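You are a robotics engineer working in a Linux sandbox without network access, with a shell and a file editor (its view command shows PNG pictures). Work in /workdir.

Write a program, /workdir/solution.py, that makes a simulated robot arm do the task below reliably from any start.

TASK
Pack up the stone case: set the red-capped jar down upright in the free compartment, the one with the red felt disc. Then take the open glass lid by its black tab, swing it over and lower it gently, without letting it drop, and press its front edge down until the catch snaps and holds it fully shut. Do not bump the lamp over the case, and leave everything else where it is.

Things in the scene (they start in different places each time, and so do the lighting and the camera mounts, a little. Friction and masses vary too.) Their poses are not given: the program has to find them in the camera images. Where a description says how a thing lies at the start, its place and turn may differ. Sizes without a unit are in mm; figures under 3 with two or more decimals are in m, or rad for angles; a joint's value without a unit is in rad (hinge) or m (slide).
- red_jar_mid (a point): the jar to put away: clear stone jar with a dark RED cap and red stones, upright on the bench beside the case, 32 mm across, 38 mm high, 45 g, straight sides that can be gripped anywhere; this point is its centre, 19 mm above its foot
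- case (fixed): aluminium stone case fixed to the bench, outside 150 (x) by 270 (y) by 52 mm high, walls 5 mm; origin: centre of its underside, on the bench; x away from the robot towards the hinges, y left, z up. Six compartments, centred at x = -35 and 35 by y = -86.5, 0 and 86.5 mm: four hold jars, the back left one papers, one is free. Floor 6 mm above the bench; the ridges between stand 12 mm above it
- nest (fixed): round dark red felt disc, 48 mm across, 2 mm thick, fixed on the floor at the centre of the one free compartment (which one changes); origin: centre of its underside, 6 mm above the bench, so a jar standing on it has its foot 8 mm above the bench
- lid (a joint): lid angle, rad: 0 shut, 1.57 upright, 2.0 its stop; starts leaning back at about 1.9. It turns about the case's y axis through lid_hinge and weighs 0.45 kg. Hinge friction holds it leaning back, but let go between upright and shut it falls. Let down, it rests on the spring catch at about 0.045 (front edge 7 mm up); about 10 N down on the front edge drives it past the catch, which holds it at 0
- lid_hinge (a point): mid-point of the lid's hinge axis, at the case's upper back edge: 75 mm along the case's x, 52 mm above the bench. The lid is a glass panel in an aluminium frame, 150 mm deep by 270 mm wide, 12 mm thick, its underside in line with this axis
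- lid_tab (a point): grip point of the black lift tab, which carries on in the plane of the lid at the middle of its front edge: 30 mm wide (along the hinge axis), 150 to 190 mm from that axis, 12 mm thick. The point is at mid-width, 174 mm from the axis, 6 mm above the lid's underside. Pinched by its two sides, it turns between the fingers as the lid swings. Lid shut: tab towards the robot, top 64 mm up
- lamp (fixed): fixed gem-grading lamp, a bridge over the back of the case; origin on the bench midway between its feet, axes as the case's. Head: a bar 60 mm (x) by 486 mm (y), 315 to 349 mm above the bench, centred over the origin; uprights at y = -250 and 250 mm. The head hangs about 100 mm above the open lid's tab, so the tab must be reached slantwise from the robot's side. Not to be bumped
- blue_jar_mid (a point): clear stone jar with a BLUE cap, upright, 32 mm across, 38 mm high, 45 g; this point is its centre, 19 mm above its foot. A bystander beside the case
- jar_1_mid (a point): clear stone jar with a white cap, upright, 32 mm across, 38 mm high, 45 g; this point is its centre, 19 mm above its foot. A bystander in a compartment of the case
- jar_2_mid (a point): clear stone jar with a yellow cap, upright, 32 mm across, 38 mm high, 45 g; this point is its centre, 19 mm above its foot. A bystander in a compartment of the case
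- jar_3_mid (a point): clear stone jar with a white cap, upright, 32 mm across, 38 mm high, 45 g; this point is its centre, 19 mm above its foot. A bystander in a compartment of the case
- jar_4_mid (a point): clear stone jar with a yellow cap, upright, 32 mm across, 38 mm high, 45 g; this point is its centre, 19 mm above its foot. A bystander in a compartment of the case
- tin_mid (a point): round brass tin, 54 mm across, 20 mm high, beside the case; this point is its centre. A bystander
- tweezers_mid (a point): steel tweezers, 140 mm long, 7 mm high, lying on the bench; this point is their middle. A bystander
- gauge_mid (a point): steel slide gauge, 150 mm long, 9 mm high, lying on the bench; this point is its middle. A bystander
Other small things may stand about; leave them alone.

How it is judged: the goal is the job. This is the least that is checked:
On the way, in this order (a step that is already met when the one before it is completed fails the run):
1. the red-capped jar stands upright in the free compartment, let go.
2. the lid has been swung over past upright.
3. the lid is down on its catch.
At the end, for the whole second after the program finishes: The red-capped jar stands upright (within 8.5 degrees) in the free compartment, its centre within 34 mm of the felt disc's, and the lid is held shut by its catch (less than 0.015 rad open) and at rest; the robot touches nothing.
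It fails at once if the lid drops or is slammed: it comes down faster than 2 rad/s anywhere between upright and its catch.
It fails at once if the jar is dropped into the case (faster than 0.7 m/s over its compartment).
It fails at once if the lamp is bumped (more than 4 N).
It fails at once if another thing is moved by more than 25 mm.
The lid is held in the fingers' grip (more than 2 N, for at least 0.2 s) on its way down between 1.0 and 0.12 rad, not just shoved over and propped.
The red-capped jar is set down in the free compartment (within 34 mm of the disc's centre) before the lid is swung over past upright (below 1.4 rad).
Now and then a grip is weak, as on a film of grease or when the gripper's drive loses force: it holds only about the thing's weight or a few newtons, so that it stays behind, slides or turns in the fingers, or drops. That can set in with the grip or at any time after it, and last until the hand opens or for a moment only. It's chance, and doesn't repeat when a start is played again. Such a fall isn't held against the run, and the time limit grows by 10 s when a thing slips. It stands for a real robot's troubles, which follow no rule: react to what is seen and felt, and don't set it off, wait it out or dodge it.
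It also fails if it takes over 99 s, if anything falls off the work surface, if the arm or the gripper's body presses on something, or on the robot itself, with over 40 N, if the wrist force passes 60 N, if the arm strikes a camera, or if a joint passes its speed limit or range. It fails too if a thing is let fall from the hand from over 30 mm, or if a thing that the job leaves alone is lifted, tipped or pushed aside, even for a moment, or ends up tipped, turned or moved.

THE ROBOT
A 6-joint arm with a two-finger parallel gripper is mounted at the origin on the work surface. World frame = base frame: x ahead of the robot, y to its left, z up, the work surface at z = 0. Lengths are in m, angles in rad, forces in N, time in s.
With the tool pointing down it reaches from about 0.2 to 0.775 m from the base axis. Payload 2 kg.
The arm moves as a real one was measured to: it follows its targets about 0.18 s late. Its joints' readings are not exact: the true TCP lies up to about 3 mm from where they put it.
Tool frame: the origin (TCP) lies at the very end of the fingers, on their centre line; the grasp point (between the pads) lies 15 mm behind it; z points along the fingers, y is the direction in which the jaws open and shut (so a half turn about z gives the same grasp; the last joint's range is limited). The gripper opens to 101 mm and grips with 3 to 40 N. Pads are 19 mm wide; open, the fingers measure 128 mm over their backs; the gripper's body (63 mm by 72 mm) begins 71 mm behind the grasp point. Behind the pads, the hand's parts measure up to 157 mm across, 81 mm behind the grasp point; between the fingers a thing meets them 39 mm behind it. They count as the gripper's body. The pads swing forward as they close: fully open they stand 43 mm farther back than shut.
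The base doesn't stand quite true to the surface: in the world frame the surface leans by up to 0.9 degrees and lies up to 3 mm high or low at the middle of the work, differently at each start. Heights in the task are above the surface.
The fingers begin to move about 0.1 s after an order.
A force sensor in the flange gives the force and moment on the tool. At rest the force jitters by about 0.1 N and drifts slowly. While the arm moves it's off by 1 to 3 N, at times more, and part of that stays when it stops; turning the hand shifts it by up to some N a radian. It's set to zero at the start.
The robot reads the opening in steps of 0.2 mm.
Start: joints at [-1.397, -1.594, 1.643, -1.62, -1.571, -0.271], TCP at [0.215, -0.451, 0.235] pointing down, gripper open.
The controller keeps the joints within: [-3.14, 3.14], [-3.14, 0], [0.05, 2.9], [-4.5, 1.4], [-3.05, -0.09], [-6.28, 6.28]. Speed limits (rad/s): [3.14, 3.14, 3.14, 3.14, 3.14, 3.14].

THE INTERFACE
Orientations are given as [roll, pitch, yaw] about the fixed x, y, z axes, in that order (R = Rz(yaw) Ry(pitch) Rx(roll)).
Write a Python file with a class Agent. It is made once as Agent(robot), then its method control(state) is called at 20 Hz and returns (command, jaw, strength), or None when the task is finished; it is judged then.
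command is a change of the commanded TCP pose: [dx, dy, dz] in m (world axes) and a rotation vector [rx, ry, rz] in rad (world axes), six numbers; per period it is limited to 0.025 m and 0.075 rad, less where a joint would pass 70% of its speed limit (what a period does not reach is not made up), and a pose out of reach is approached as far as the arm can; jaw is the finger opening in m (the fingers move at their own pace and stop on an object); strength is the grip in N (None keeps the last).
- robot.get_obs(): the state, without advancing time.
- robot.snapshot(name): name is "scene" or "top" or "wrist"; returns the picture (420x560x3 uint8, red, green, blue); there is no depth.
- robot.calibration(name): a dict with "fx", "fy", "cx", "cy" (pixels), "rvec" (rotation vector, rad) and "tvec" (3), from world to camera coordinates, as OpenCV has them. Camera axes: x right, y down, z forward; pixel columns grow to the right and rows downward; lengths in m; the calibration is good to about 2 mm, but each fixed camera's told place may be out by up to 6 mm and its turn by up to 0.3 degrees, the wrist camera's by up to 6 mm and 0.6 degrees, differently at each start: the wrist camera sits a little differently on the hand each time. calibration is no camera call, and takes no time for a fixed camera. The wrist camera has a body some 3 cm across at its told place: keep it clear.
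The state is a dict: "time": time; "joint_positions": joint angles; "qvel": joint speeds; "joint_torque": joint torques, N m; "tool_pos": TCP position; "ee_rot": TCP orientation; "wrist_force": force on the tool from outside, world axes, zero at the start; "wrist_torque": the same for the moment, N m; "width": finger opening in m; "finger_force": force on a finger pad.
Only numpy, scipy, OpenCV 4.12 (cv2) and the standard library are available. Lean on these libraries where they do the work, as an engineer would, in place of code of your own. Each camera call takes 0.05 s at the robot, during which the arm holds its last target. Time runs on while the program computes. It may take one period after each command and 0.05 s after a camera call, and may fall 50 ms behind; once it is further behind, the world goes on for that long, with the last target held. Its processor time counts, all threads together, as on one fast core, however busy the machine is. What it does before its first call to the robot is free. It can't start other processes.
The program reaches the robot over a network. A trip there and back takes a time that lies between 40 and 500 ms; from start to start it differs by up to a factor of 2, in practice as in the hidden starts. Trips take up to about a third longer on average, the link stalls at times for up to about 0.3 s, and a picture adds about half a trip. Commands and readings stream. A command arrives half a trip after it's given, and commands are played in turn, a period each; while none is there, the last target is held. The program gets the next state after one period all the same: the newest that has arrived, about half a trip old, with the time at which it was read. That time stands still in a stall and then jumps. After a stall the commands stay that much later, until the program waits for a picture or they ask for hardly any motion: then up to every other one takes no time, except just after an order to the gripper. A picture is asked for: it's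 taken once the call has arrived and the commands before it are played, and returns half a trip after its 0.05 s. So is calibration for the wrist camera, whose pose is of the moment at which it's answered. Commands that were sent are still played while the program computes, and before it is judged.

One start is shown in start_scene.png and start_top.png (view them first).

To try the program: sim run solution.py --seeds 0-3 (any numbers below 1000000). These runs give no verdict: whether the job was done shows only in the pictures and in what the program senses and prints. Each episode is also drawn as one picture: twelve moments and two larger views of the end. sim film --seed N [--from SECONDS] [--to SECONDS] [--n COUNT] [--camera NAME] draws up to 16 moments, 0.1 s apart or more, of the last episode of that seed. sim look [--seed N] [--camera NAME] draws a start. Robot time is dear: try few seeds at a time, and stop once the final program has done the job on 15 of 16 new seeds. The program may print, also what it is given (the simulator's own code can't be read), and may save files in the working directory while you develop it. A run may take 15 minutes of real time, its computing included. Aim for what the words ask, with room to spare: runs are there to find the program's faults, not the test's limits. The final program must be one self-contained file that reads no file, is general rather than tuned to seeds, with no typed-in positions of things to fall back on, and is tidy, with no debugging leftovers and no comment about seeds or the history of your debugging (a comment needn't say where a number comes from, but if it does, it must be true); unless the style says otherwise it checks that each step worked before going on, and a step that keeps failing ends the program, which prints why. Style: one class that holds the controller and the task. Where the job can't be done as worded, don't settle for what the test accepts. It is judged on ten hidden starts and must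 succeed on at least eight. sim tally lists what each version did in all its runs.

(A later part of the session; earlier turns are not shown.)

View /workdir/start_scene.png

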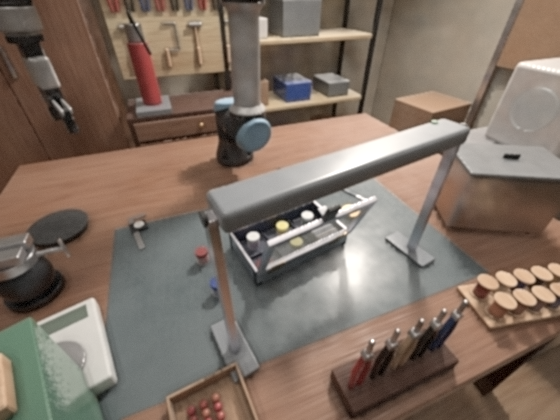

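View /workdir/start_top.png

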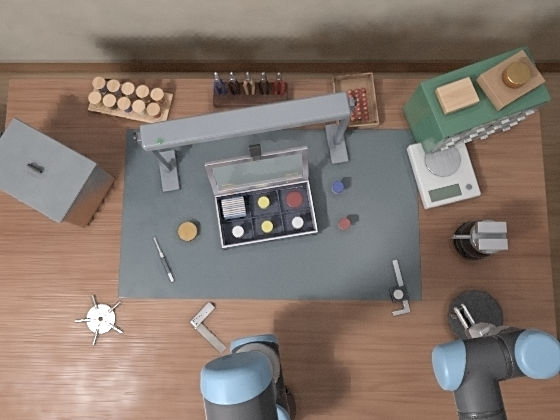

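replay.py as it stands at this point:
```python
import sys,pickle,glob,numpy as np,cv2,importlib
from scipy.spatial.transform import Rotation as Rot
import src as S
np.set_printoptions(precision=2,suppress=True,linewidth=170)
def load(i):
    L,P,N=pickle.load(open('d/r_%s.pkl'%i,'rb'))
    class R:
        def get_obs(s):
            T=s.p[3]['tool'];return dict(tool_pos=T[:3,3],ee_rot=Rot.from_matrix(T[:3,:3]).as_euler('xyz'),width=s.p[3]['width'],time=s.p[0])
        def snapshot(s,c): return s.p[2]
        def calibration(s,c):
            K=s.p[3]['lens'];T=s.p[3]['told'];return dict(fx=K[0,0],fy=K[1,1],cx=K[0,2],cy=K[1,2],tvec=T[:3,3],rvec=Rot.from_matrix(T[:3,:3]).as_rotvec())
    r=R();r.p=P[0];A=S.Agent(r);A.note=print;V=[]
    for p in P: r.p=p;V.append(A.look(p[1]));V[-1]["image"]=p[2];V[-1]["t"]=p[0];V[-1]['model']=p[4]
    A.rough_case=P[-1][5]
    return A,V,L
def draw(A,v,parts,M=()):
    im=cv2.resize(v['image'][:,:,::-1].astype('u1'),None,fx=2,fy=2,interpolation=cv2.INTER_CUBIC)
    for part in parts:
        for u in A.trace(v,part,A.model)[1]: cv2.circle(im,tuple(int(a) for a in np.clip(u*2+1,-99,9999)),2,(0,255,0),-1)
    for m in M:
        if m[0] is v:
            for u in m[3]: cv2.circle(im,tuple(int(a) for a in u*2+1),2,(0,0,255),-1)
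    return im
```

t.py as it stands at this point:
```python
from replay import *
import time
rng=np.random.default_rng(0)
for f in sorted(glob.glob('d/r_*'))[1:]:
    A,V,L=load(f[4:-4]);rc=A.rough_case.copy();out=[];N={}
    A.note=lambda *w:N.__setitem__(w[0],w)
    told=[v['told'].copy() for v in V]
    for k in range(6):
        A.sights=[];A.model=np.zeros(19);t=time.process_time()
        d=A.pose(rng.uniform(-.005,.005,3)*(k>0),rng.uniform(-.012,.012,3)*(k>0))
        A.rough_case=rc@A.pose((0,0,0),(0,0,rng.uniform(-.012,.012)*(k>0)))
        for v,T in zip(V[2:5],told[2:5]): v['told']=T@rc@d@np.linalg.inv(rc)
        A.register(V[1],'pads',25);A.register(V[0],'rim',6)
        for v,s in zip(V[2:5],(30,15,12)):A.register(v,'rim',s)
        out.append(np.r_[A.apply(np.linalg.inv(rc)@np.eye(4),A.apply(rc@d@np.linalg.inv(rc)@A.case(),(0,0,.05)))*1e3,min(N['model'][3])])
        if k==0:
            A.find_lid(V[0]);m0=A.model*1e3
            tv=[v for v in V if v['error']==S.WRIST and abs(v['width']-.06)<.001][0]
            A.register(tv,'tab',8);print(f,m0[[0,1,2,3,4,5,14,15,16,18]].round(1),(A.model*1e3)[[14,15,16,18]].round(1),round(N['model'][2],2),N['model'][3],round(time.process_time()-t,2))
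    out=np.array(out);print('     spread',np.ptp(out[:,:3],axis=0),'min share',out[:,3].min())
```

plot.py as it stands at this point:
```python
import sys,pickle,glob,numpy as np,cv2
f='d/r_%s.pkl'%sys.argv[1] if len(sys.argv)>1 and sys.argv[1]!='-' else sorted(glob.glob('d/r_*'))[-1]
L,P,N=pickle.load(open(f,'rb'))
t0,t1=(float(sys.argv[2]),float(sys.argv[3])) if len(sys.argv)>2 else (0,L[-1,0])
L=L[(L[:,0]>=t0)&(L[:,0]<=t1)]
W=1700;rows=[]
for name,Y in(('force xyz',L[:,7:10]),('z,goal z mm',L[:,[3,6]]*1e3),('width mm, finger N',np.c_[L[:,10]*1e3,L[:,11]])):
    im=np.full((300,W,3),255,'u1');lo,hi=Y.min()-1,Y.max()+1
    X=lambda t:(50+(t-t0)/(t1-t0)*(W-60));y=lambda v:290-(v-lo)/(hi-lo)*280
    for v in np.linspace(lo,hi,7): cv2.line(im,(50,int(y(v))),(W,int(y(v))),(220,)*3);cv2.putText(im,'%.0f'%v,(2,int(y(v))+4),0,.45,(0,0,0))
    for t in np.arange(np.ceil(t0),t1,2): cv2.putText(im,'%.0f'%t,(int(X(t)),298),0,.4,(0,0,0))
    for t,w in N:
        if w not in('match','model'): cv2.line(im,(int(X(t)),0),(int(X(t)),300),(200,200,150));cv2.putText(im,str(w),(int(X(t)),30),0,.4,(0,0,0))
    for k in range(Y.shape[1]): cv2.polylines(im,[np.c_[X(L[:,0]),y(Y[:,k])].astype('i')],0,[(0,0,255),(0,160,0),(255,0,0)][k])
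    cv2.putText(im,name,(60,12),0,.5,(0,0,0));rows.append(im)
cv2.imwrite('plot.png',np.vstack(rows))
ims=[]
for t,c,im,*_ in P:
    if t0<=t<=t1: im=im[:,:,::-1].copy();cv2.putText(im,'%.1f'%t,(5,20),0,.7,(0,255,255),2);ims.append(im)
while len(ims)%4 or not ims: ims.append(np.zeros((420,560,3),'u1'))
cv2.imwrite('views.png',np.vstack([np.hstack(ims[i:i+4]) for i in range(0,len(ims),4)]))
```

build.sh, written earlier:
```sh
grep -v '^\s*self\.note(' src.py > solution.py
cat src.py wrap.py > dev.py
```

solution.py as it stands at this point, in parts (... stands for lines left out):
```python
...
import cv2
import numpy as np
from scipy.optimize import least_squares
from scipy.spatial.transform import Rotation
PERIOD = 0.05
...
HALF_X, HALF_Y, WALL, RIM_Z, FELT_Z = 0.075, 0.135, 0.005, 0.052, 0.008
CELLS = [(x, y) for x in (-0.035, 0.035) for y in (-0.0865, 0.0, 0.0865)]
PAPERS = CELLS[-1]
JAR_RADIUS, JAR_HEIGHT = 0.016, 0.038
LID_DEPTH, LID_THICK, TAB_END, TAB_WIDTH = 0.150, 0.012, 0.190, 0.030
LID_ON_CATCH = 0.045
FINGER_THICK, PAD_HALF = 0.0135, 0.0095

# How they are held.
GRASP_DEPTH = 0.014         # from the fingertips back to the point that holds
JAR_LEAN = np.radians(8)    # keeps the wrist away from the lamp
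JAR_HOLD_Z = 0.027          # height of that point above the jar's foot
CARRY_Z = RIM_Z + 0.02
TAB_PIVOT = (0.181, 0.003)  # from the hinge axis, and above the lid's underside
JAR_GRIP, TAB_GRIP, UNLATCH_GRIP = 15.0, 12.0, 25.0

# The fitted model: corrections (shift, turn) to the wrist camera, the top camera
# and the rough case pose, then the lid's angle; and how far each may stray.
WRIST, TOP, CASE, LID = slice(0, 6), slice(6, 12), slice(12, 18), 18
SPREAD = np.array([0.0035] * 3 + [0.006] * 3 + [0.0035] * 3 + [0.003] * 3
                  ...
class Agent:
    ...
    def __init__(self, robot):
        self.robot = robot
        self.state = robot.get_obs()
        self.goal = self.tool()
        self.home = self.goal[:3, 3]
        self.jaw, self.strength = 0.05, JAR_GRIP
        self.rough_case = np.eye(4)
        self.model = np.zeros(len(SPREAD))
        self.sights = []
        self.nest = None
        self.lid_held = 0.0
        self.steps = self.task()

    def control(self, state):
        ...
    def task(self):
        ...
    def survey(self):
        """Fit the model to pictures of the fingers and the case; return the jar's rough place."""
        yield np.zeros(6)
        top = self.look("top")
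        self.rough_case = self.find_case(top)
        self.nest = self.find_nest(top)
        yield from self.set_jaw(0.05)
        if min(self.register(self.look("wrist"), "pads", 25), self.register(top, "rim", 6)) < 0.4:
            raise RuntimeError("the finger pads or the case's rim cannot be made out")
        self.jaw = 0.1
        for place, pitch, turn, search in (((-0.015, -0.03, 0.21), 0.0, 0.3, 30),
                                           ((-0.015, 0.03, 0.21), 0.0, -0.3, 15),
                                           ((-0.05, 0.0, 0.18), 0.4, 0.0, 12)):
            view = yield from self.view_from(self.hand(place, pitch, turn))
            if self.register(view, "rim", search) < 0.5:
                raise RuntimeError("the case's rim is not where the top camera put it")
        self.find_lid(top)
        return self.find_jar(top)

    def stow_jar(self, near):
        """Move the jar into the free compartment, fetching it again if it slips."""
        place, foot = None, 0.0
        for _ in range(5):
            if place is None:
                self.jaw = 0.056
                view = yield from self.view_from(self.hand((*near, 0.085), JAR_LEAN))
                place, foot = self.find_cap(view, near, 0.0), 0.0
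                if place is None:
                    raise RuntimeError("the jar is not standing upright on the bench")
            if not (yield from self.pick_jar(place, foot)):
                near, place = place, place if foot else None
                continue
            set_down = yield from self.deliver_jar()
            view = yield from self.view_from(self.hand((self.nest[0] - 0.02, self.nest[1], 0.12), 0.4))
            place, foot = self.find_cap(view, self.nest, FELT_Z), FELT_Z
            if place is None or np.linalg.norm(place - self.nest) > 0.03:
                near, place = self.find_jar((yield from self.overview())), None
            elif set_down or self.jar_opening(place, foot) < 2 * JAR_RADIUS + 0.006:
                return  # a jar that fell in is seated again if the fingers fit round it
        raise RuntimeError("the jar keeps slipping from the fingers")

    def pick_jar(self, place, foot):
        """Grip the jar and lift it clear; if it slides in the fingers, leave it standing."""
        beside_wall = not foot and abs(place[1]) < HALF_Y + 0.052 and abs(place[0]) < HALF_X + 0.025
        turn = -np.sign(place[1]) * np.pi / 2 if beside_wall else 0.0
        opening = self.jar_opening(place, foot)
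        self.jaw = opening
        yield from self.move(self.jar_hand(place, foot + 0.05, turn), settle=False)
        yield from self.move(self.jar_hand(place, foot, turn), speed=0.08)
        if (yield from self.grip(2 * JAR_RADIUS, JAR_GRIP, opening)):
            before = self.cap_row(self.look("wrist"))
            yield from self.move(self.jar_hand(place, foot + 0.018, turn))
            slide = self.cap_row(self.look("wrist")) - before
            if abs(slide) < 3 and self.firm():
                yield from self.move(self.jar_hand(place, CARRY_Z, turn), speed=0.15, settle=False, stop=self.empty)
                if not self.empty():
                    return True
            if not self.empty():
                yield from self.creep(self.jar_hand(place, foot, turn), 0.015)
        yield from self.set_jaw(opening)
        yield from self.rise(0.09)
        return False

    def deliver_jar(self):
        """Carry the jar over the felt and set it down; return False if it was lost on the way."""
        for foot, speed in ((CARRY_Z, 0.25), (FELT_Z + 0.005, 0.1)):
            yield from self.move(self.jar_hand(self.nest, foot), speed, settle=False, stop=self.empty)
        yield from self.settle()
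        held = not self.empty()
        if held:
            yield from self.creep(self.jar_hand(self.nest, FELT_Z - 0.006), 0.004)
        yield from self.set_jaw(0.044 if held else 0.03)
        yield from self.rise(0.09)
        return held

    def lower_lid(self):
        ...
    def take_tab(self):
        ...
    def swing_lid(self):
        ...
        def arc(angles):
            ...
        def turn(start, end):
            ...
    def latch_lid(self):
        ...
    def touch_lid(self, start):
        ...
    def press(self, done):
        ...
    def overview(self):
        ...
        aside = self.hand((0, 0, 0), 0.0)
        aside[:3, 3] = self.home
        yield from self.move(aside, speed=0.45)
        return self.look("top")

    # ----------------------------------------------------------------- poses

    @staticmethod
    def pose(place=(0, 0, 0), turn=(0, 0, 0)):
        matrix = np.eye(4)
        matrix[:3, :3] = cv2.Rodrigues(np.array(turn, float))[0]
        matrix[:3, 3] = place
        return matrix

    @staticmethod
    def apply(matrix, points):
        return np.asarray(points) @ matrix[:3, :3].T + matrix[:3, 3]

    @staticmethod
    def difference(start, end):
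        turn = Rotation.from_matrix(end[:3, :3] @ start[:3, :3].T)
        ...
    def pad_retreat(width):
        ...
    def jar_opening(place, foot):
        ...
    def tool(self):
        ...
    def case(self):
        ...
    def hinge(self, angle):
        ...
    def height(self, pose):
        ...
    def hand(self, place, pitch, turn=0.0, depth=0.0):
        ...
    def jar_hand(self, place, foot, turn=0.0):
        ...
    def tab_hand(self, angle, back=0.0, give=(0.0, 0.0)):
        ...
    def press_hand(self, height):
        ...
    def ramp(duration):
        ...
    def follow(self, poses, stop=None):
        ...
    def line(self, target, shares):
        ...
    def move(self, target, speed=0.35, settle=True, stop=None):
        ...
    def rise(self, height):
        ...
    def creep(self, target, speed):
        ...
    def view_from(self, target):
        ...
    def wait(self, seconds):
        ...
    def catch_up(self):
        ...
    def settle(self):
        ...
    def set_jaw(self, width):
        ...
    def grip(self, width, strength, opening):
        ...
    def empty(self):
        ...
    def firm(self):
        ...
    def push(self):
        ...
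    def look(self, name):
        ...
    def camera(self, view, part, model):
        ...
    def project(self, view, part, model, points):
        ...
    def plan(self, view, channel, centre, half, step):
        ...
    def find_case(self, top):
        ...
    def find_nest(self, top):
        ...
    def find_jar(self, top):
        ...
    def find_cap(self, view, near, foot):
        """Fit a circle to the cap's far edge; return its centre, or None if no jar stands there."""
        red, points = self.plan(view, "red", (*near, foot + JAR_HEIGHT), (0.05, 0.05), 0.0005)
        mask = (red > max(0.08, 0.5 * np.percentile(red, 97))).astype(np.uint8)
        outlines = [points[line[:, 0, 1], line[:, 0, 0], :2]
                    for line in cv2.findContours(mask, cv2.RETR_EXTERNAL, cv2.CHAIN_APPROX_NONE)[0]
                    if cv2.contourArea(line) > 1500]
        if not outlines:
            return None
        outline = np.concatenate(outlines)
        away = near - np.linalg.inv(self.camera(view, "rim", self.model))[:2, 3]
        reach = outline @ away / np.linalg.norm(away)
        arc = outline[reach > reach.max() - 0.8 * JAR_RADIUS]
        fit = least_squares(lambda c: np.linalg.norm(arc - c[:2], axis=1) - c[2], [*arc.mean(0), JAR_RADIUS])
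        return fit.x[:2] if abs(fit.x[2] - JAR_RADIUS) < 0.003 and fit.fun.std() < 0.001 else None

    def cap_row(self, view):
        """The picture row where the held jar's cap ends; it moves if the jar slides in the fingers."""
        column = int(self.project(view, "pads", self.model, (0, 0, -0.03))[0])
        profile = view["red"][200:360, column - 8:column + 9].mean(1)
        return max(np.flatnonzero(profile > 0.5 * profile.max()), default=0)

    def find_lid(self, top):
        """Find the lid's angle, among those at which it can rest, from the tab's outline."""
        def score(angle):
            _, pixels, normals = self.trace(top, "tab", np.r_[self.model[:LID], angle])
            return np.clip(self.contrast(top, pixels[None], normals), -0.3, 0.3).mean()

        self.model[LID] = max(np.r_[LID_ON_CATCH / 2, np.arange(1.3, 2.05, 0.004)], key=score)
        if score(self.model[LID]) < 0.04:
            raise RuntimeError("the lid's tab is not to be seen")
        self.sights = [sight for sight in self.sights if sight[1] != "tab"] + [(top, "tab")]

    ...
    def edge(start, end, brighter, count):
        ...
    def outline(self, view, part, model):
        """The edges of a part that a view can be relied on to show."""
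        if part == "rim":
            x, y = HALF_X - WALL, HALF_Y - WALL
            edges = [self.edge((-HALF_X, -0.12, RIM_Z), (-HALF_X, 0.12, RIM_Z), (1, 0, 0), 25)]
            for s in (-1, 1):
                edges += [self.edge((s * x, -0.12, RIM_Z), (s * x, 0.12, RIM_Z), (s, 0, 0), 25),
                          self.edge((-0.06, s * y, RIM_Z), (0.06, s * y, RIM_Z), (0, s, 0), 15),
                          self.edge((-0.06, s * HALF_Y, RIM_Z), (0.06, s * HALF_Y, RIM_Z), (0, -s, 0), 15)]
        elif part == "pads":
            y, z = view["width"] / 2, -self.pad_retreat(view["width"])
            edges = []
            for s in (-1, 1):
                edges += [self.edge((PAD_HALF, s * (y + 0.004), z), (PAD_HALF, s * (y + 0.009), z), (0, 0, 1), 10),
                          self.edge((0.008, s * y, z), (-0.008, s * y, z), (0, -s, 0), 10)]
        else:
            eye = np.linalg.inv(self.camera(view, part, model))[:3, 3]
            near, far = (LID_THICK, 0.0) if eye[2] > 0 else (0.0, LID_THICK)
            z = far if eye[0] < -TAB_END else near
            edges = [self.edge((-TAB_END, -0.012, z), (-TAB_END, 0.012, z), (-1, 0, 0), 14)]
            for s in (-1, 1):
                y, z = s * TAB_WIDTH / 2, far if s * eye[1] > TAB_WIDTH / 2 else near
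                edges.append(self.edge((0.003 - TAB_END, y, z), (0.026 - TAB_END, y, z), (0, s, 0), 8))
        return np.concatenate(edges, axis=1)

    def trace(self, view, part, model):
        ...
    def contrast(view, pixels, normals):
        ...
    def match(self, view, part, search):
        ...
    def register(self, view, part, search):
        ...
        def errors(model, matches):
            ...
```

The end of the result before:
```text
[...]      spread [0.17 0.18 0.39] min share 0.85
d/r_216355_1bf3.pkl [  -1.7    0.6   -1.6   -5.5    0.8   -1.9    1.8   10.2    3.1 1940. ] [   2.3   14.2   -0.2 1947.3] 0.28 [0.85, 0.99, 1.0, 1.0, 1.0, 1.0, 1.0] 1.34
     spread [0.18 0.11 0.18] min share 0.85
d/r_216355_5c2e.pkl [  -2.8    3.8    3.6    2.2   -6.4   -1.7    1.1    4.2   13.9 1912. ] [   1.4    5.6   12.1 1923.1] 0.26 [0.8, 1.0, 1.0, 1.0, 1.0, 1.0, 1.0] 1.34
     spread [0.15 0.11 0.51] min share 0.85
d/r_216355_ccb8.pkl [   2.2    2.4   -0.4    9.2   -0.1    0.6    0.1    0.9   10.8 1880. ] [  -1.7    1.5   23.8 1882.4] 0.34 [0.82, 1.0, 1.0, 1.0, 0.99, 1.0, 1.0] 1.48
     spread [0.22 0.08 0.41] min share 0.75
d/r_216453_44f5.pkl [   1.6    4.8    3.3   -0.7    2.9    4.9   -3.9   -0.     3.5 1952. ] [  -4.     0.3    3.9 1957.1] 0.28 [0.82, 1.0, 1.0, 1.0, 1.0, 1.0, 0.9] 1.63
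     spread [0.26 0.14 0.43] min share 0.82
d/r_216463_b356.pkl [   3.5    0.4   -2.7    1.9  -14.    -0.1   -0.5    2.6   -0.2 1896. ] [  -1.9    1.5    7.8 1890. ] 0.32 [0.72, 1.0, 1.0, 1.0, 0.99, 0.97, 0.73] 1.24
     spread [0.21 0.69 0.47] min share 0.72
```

```bash
cd /workdir; sed -i 's/self.register(top, "rim", 6)) < 0.5/self.register(top, "rim", 6)) < 0.4/' src.py; sh build.sh
mk(){ cat dev.py > $1; cat >> $1 <<E

_C=Agent
class Agent(_C):
    plan_=$2
    def control(s,st):
        o=super().control(st)
        if o is None: return o
        for key,delay in s.plan_:
            t=[n[0] for n in s._notes if n[1]==key]
            if t and 0<=st['time']-t[0]-delay<0.35: return o[0],0.036,o[2]
        return o
E
}
mk fa.py "[('carry',0.0),('swing',2.5)]"; mk fb.py "[('carry',0.45),('swing',0.8)]"; mk fc.py "[('carry',1.75),('swing',4.3)]"
sim run fa.py --seeds 13; sim run fb.py --seeds 14; sim run fc.py --seeds 7
```

```text
seed 13: ran (26.28 s, 0.36 s of it while the program computed)
  peaks (forces smoothed over 0.04 s; joint_speed as a share of its limit): {'wrist_N': 3.08, 'joint_speed': 0.59}
  printed:
    0.2 case 0.688 [0.566 0.06 ] -0.105
    8.2 lid 1.952 0.226 -0.002
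    8.2 red 0.267
       model [ 2.8  2.9 -2.1  8.3  1.9  3.  -0.2 -2.4  0.3  2.5 -0.2 -0.2 -8.2 -0.8  0.3  5.7 12.   4.6  0. ] 0.23 [0.8, 1.0, 1.0, 1.0, 1.0]
    8.2 jar [-0.054 -0.21 ] [-0.035 -0.086]
    8.2 red 0.267
    10.2 cap [ -51.403 -210.958   15.192] [ 2.597 -0.958] 0.145
    14.6 slide 0 13.723
    15.2 carry
    19.0 cap [-57.092 -86.214  19.283] [-22.092   0.286] 0.234
    22.1 red 0.182
    24.9 cap [ -37.418 -248.239    8.951] [-7.418  3.761] 1.713
    Giving up: the jar is not standing upright on the bench
    log 216683_f170
seed 13 drawn, picture: /workdir/pics/film_16_13.png
1 run
seed 14: ran (22.6 s, 0.26 s of it while the program computed)
  peaks (forces smoothed over 0.04 s; joint_speed as a share of its limit): {'wrist_N': 2.92, 'joint_speed': 0.57}
  printed:
    0.2 case 0.695 [ 0.557 -0.015] 0.14
    7.4 lid 1.912 0.254 0.015
    7.4 red 0.249
       model [ 2.2  4.3  0.6  4.5 -6.3  0.6 -0.9  0.7  0.9 -0.9 -0.9 -0.3 -1.5 -4.   1.1 -1.3 -0.7  1.5  0. ] 0.22 [0.78, 1.0, 0.96, 1.0, 0.99]
    7.4 jar [-0.014  0.204] [0.035 0.   ]
    7.4 red 0.249
    9.3 cap [-14.038 203.744  14.93 ] [-0.038 -0.256] 0.15
    13.2 slide 0 13.762
    13.8 carry
    18.0 cap [ 8.744  1.32  19.841] [-26.256   1.32 ] 0.159
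    21.3 red 0.007
    Giving up: the jar stands neither on the bench nor in the free compartment
    log 216748_d988
seed 14 drawn, picture: /workdir/pics/film_17_14.png
1 run
seed 7: ran (83.85 s, 0.78 s of it while the program computed)
  peaks (forces smoothed over 0.04 s; joint_speed as a share of its limit): {'wrist_N': 11.63, 'joint_speed': 0.59}
  printed:
    0.2 case 0.748 [0.548 0.063] -0.105
    7.9 lid 1.94 0.17 0.001
    7.9 red 0.28
       model [-1.7  0.6 -1.5 -5.5  0.9 -1.8  1.4  0.1  0.8 -0.2  1.6 -0.3 -1.3  3.   1.9 10.1  2.2 -7.   0. ] 0.24 [0.85, 0.99, 1.0, 1.0, 1.0]
    7.9 jar [-0.054 -0.222] [ 0.035 -0.086]
    7.9 red 0.28
    9.8 cap [ -54.094 -221.938   15.175] [-0.094  0.062] 0.157
    13.8 slide -30 3.675
    17.6 cap [ -53.951 -221.297   15.141] [0.144 0.641] 0.163
    21.4 slide 0 13.692
    22.0 carry
    24.4 lowering 13.655
    24.6 landed 23.126
    27.1 cap [ 40.373 -85.809  15.202] [5.373 0.691] 0.149
       model [  -2.     0.8   -1.1   -4.2    1.6   -3.8    1.3    0.8    2.6   -0.1    1.5   -0.6   -1.2    3.     2.3   14.3   -0.1   -8.7 1947.2] 0.27 [0.85, 0.99, 1.0, 1.0, 1.0, 1.0, 1.0]
    31.2 at tab
    31.8 swing
    37.2 land [ 1.636 -1.441]
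    37.2 landed 85.648 [ 1.636 -1.442] 0.95 0.0
    38.1 lost
    41.8 lid 1.364 0.132 0.082
       model [  -1.8    0.3   -2.    -6.6    1.6   -3.7    1.4   -1.4   -0.2   -0.6    1.3   -0.3   -1.4    2.8    1.6   21.3    5.5   -6.6 1361.5] 0.3 [0.85, 0.99, 1.0, 1.0, 1.0, 0.73, 0.4]
    48.0 at tab
    48.8 bad grip -0.0 0.0
    50.5 bad grip -0.0 0.0
    51.8 lost
    55.5 lid 1.352 0.133 0.084
       model [  -2.3    0.9   -1.2   -3.5    2.7   -4.3    0.6    2.2    2.6    0.4    1.4   -0.4   -1.1    2.8    2.5   24.3   -1.5   -7.  1367.6] 0.37 [0.85, 0.99, 1.0, 1.0, 1.0, 1.0, 0.53]
    61.7 at tab
    62.6 bad grip -0.0 0.0
    64.3 bad grip -0.0 0.0
    65.4 lost
    69.1 lid 1.368 0.133 0.081
       model [  -2.2    0.7   -1.5   -4.4    2.6   -4.3    0.8    1.     1.7    0.1    1.3   -0.2   -1.2    2.8    2.2   24.9    0.6   -6.8 1360. ] 0.38 [0.85, 0.99, 1.0, 1.0, 1.0, 1.0, 0.47]
    75.2 at tab
    76.0 bad grip -0.0 0.0
    77.5 bad grip -0.0 0.0
    78.8 lost
    82.5 lid 1.36 0.135 0.084
    Giving up: the tab keeps slipping from the fingers
    log 216803_33bf
seed 7 drawn, picture: /workdir/pics/film_18_7.png
1 run
```

```bash
cd /workdir; cat > t.py <<'E'
from replay import *
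ims=[]
for f,idx in(('216683_f170',(-3,-2,-1)),('216748_d988',(-2,-1)),('216803_33bf',(-1,))):
    A,V,L=load(f)
    for i in idx:
        im=V[i]['image'][:,:,::-1]
        if V[i]['error']==S.TOP: im=cv2.resize(im[110:260,170:370],(560,420),interpolation=cv2.INTER_CUBIC)
        ims.append(im)
cv2.imwrite('m.png',np.vstack([np.hstack(ims[:3]),np.hstack(ims[3:])]))
E
python3 t.py; python3 plot.py 216803_33bf 11 40
```

View /workdir/m.png

View /workdir/plot.png

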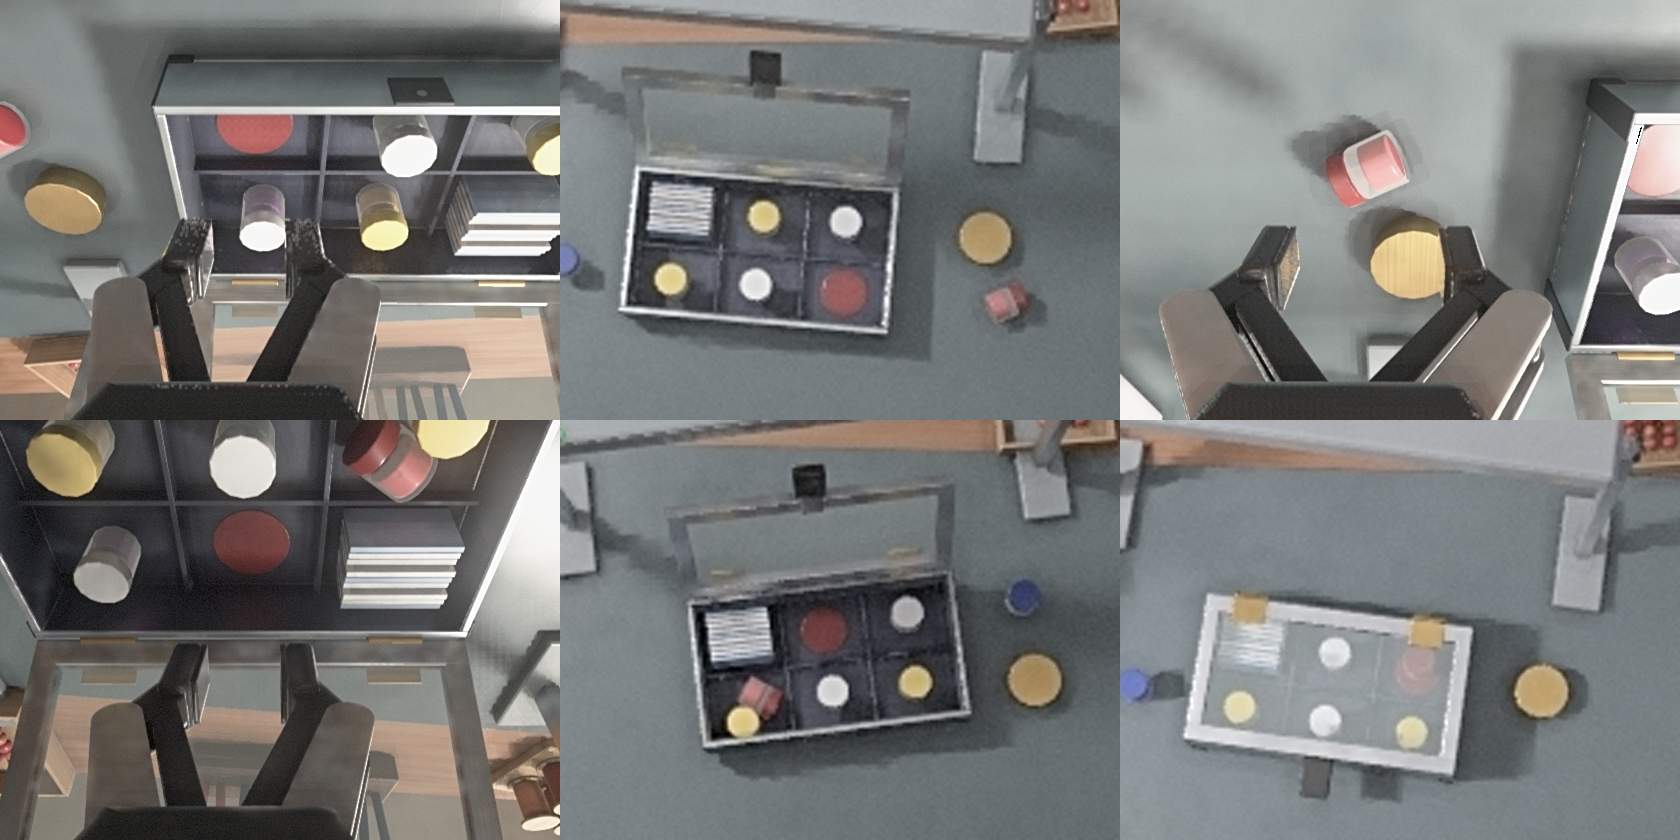

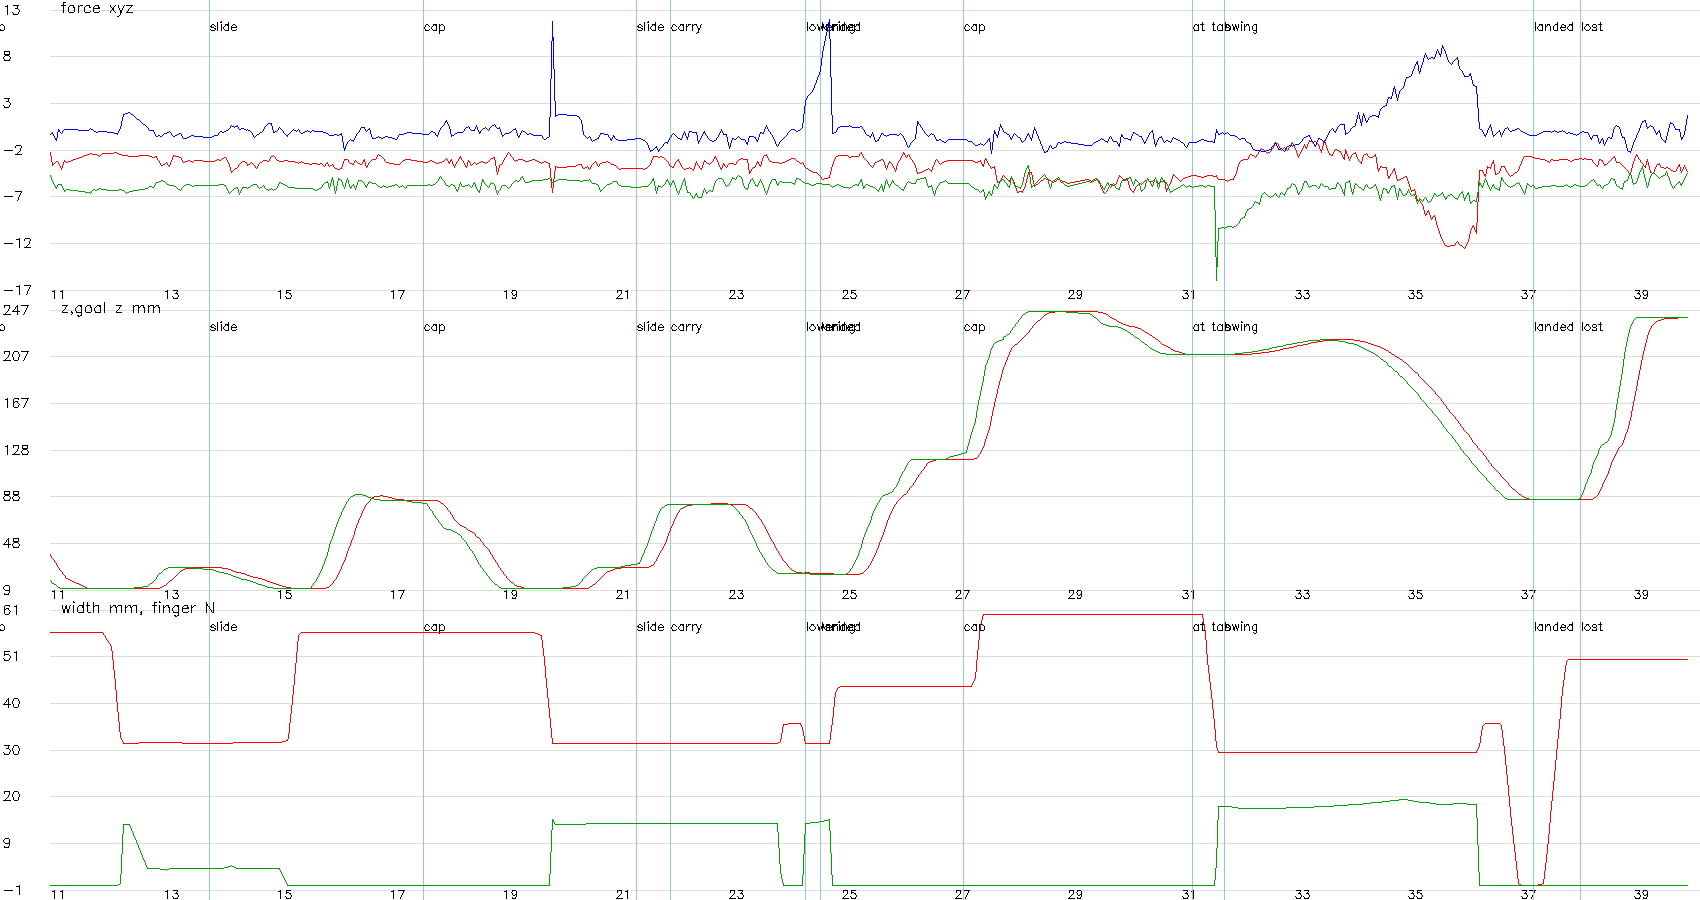

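```bash
cd /workdir; python3 - <<'E'
s=open('src.py').read()
a=s.index("    def find_lid(");b=s.index("    @staticmethod\n    def edge(")
s=s[:a]+'''    def lining_light(self, top):
        """Brightness of the front compartments, which the milky glass raises when the lid is down."""
        return np.median(self.plan(top, "light", (-0.035, 0, RIM_Z), (0.02, 0.11), 0.003)[0])

    def find_lid(self, top):
        """Find the lid's angle: down, or where the tab's end and both its sides stand out."""
        def score(angle):
            _, pixels, normals = self.trace(top, "tab", np.r_[self.model[:LID], angle])
            edges = [edge.mean() for edge in np.split(self.contrast(top, pixels[None], normals)[0], 3)]
            return min(np.mean(edges), 3 * min(edges))

        self.sights = [sight for sight in self.sights if sight[1] != "tab"]
        self.note("lining", self.lining_light(top) - self.bare_lining)
        if self.lining_light(top) > self.bare_lining + 0.3:
            self.model[LID] = LID_ON_CATCH / 2
            return
        self.model[LID] = max(np.arange(1.1, 2.05, 0.004), key=score)
        self.note("lid", self.model[LID], score(self.model[LID]))
        if score(self.model[LID]) < 0.03:
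            raise RuntimeError("the lid's tab is not to be seen")
        self.sights.append((top, "tab"))

'''+s[b:]
s=s.replace("(-1, 0, 0), 14)]","(-1, 0, 0), 10)]").replace("(0, s, 0), 8))","(0, s, 0), 10))")
s=s.replace("        self.nest = None\n","        self.nest = self.bare_lining = None\n")
s=s.replace("        self.find_lid(top)\n","        self.bare_lining = self.lining_light(top)\n        self.find_lid(top)\n")
s=s.replace("abs(fit.x[2] - JAR_RADIUS) < 0.003","-0.003 < fit.x[2] - JAR_RADIUS < 0.002")
s=s.replace("self.nest[0] - 0.02, self.nest[1], 0.12), 0.4","self.nest[0] - 0.04, self.nest[1], 0.11), 0.4")
s=s.replace("CARRY_Z = RIM_Z + 0.02","CARRY_Z = RIM_Z + 0.016").replace("((CARRY_Z, 0.25),","((CARRY_Z, 0.35),")
s=s.replace('''                yield from self.move(self.jar_hand(place, CARRY_Z, turn), speed=0.15, settle=False, stop=self.empty)
                if not self.empty():
                    return True
            if not self.empty():
                yield from self.creep(self.jar_hand(place, foot, turn), 0.015)
''','''                yield from self.move(self.jar_hand(place, CARRY_Z, turn), speed=0.18, settle=False)
                return True
            if not self.empty():
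                yield from self.creep(self.jar_hand(place, foot, turn), 0.015)
''')
open('src.py','w').write(s)
E
cat > t.py <<'E'
from replay import *
for f in sorted(glob.glob('d/r_*'))[1:]:
    A,V,L=load(f[4:-4]);A.model=V[5]['model'].copy();o=A.model[18];A.bare_lining=A.lining_light(V[0]);N=[]
    A.note=lambda *w:N.append(np.round(w[1:],3).tolist())
    for v in V:
        if v['error']==S.TOP: A.find_lid(v)
    print(f,round(o,3),N)
E
python3 t.py; sh build.sh
mk(){ cat dev.py > $1; cat >> $1 <<E

_C=Agent
class Agent(_C):
    plan_=$2
    def control(s,st):
        o=super().control(st)
        if o is None: return o
        for key,delay in s.plan_:
            t=[n[0] for n in s._notes if n[1]==key]
            if t and 0<=st['time']-t[0]-delay<0.5: return o[0],0.036,o[2]
        return o
E
}
mk fa.py "[('swing',2.5)]"; mk fb.py "[('swing',3.0)]"
sim run fa.py --seeds 13 & sleep 1; wait; sim run fb.py --seeds 19
```

```text
d/r_215867850.pkl 1.894 [[0.0], [1.888, 0.142]]
d/r_216096716.pkl 1.94 [[0.0], [1.94, 0.101]]
d/r_216096717.pkl 1.872 [[0.0], [1.868, 0.273]]
d/r_216355_0bd6.pkl 1.884 [[0.0], [1.884, 0.142]]
d/r_216355_1bf3.pkl 1.936 [[0.0], [1.936, 0.166]]
d/r_216355_5c2e.pkl 1.912 [[0.0], [1.912, 0.125]]
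d/r_216355_ccb8.pkl 1.88 [[0.0], [1.876, 0.269]]
d/r_216453_44f5.pkl 1.96 [[0.0], [1.96, 0.214]]
d/r_216463_b356.pkl 1.896 [[0.0], [1.896, 0.201]]
d/r_216683_f170.pkl 1.952 [[0.0], [1.952, 0.218], [-0.0010000000474974513], [1.952, 0.218]]
d/r_216748_d988.pkl 1.912 [[0.0], [1.908, 0.269], [-0.02500000037252903], [1.908, 0.269]]
d/r_216803_33bf.pkl 1.94 [[0.0], [1.94, 0.162], [0.40799999237060547], [0.4059999883174896], [0.40799999237060547], [0.40700000524520874]]
seed 13: ran (63.03 s, 0.56 s of it while the program computed)
  peaks (forces smoothed over 0.04 s; joint_speed as a share of its limit): {'wrist_N': 35.63, 'joint_speed': 0.59}
  printed:
    0.2 case 0.688 [0.566 0.06 ] -0.105
    8.2 lining 0.0
    8.2 lid 1.952 0.218
    8.2 red 0.267
       model [ 2.8  2.9 -2.1  8.3  1.9  3.1 -0.2 -2.4  0.3  2.5 -0.2 -0.2 -8.2 -0.8  0.3  5.7 11.8  4.6  0. ] 0.23 [0.8, 1.0, 1.0, 1.0, 1.0]
    8.2 jar [-0.054 -0.21 ] [-0.035 -0.086]
    8.2 red 0.267
    10.2 cap [ -51.265 -210.981   15.101] [ 2.735 -0.981] 0.155
    14.6 slide 0 13.723
    15.0 carry
    17.0 lowering 13.732
    18.7 landed 17.548
    21.8 cap [-32.708 -85.833  14.922] [2.292 0.667] 0.305
       model [   2.6    3.    -2.     8.8    2.3    2.9   -0.9   -1.1    3.2    2.8   -0.2   -1.    -8.1   -0.9    0.3    6.6   11.7    4.5 1969.5] 0.27 [0.8, 1.0, 1.0, 1.0, 1.0, 1.0, 1.0]
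    26.3 at tab
    26.9 swing
    30.9 land [ 0.202 -1.216]
    30.9 landed 174.818 [ 0.205 -1.216] 0.0 0.0
    31.9 lost
    35.6 lining -0.093
    35.6 lid 1.452 0.042
       model [   2.6    2.7   -2.3    7.6    2.7    0.9    0.2   -2.9    0.1    2.4   -0.5    0.1   -8.2   -0.9    0.2   16.    12.8    4.2 1435.9] 0.31 [0.8, 1.0, 1.0, 1.0, 1.0, 0.33, 0.57]
    42.0 at tab
    42.6 swing
    47.7 land [-4.    -1.222]
    49.3 landed 58.664 [-4.    -1.588] 3.5 5.697
    51.7 press
    56.9 pressed 64.783 64.447
    60.5 touched 64.735
    Done: the jar is stowed and the lid is latched.
    log 217061_ab43
seed 13 drawn, picture: /workdir/pics/film_19_13.png
1 run
seed 19: ran (57.53 s, 0.58 s of it while the program computed)
  peaks (forces smoothed over 0.04 s; joint_speed as a share of its limit): {'wrist_N': 25.83, 'joint_speed': 0.5}
  printed:
    0.2 case 0.727 [ 0.443 -0.024] -0.279
    8.0 lining 0.0
    8.0 lid 1.896 0.127
    8.0 red 0.28
       model [ -2.1   3.    0.5   6.4  -4.7   9.   -1.4  -1.5   1.9   1.6  -1.6  -0.4  -4.5  -5.9  -1.3   8.5   3.2 -13.5   0. ] 0.24 [0.82, 1.0, 1.0, 1.0, 1.0]
    8.0 jar [ 0.038 -0.212] [ 0.035 -0.086]
    8.0 red 0.28
    9.9 cap [  37.974 -214.737   15.23 ] [-0.026 -2.737] 0.16
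    13.8 slide 0 13.712
    14.2 carry
    16.2 lowering 13.724
    17.8 landed 17.874
    20.3 cap [ 37.394 -85.754  15.167] [2.394 0.746] 0.18
       model [  -2.5    3.4    1.1    8.4   -3.6    7.3   -2.    -0.5    4.     1.8   -1.6   -1.1   -4.3   -5.8   -0.8   11.2   -1.1  -15.2 1909. ] 0.28 [0.82, 1.0, 1.0, 1.0, 1.0, 1.0, 1.0]
    24.2 at tab
    24.9 swing
    29.3 land [ 0.939 -1.514]
    29.3 landed 140.459 [ 0.936 -1.512] 0.0 0.0
    30.1 lost
    33.4 lining -0.009
    33.4 lid 1.1 0.07
       model [  -2.3    3.     0.3    6.6   -3.6    8.2   -1.3   -1.5    2.2    1.7   -1.8   -0.2   -4.5   -6.1   -1.2   17.7    3.   -12.1 1080.8] 0.31 [0.82, 1.0, 1.0, 1.0, 1.0, 0.73, 0.37]
    38.8 at tab
    39.4 swing
    43.6 land [-3.266 -0.762]
    44.1 landed 62.177 [-3.89  -0.891] 3.15 4.993
    46.4 press
    50.9 pressed 71.819 64.26
    54.9 touched 64.292
    Done: the jar is stowed and the lid is latched.
    log 217198_b09b
seed 19 drawn, picture: /workdir/pics/film_20_19.png
1 run
```

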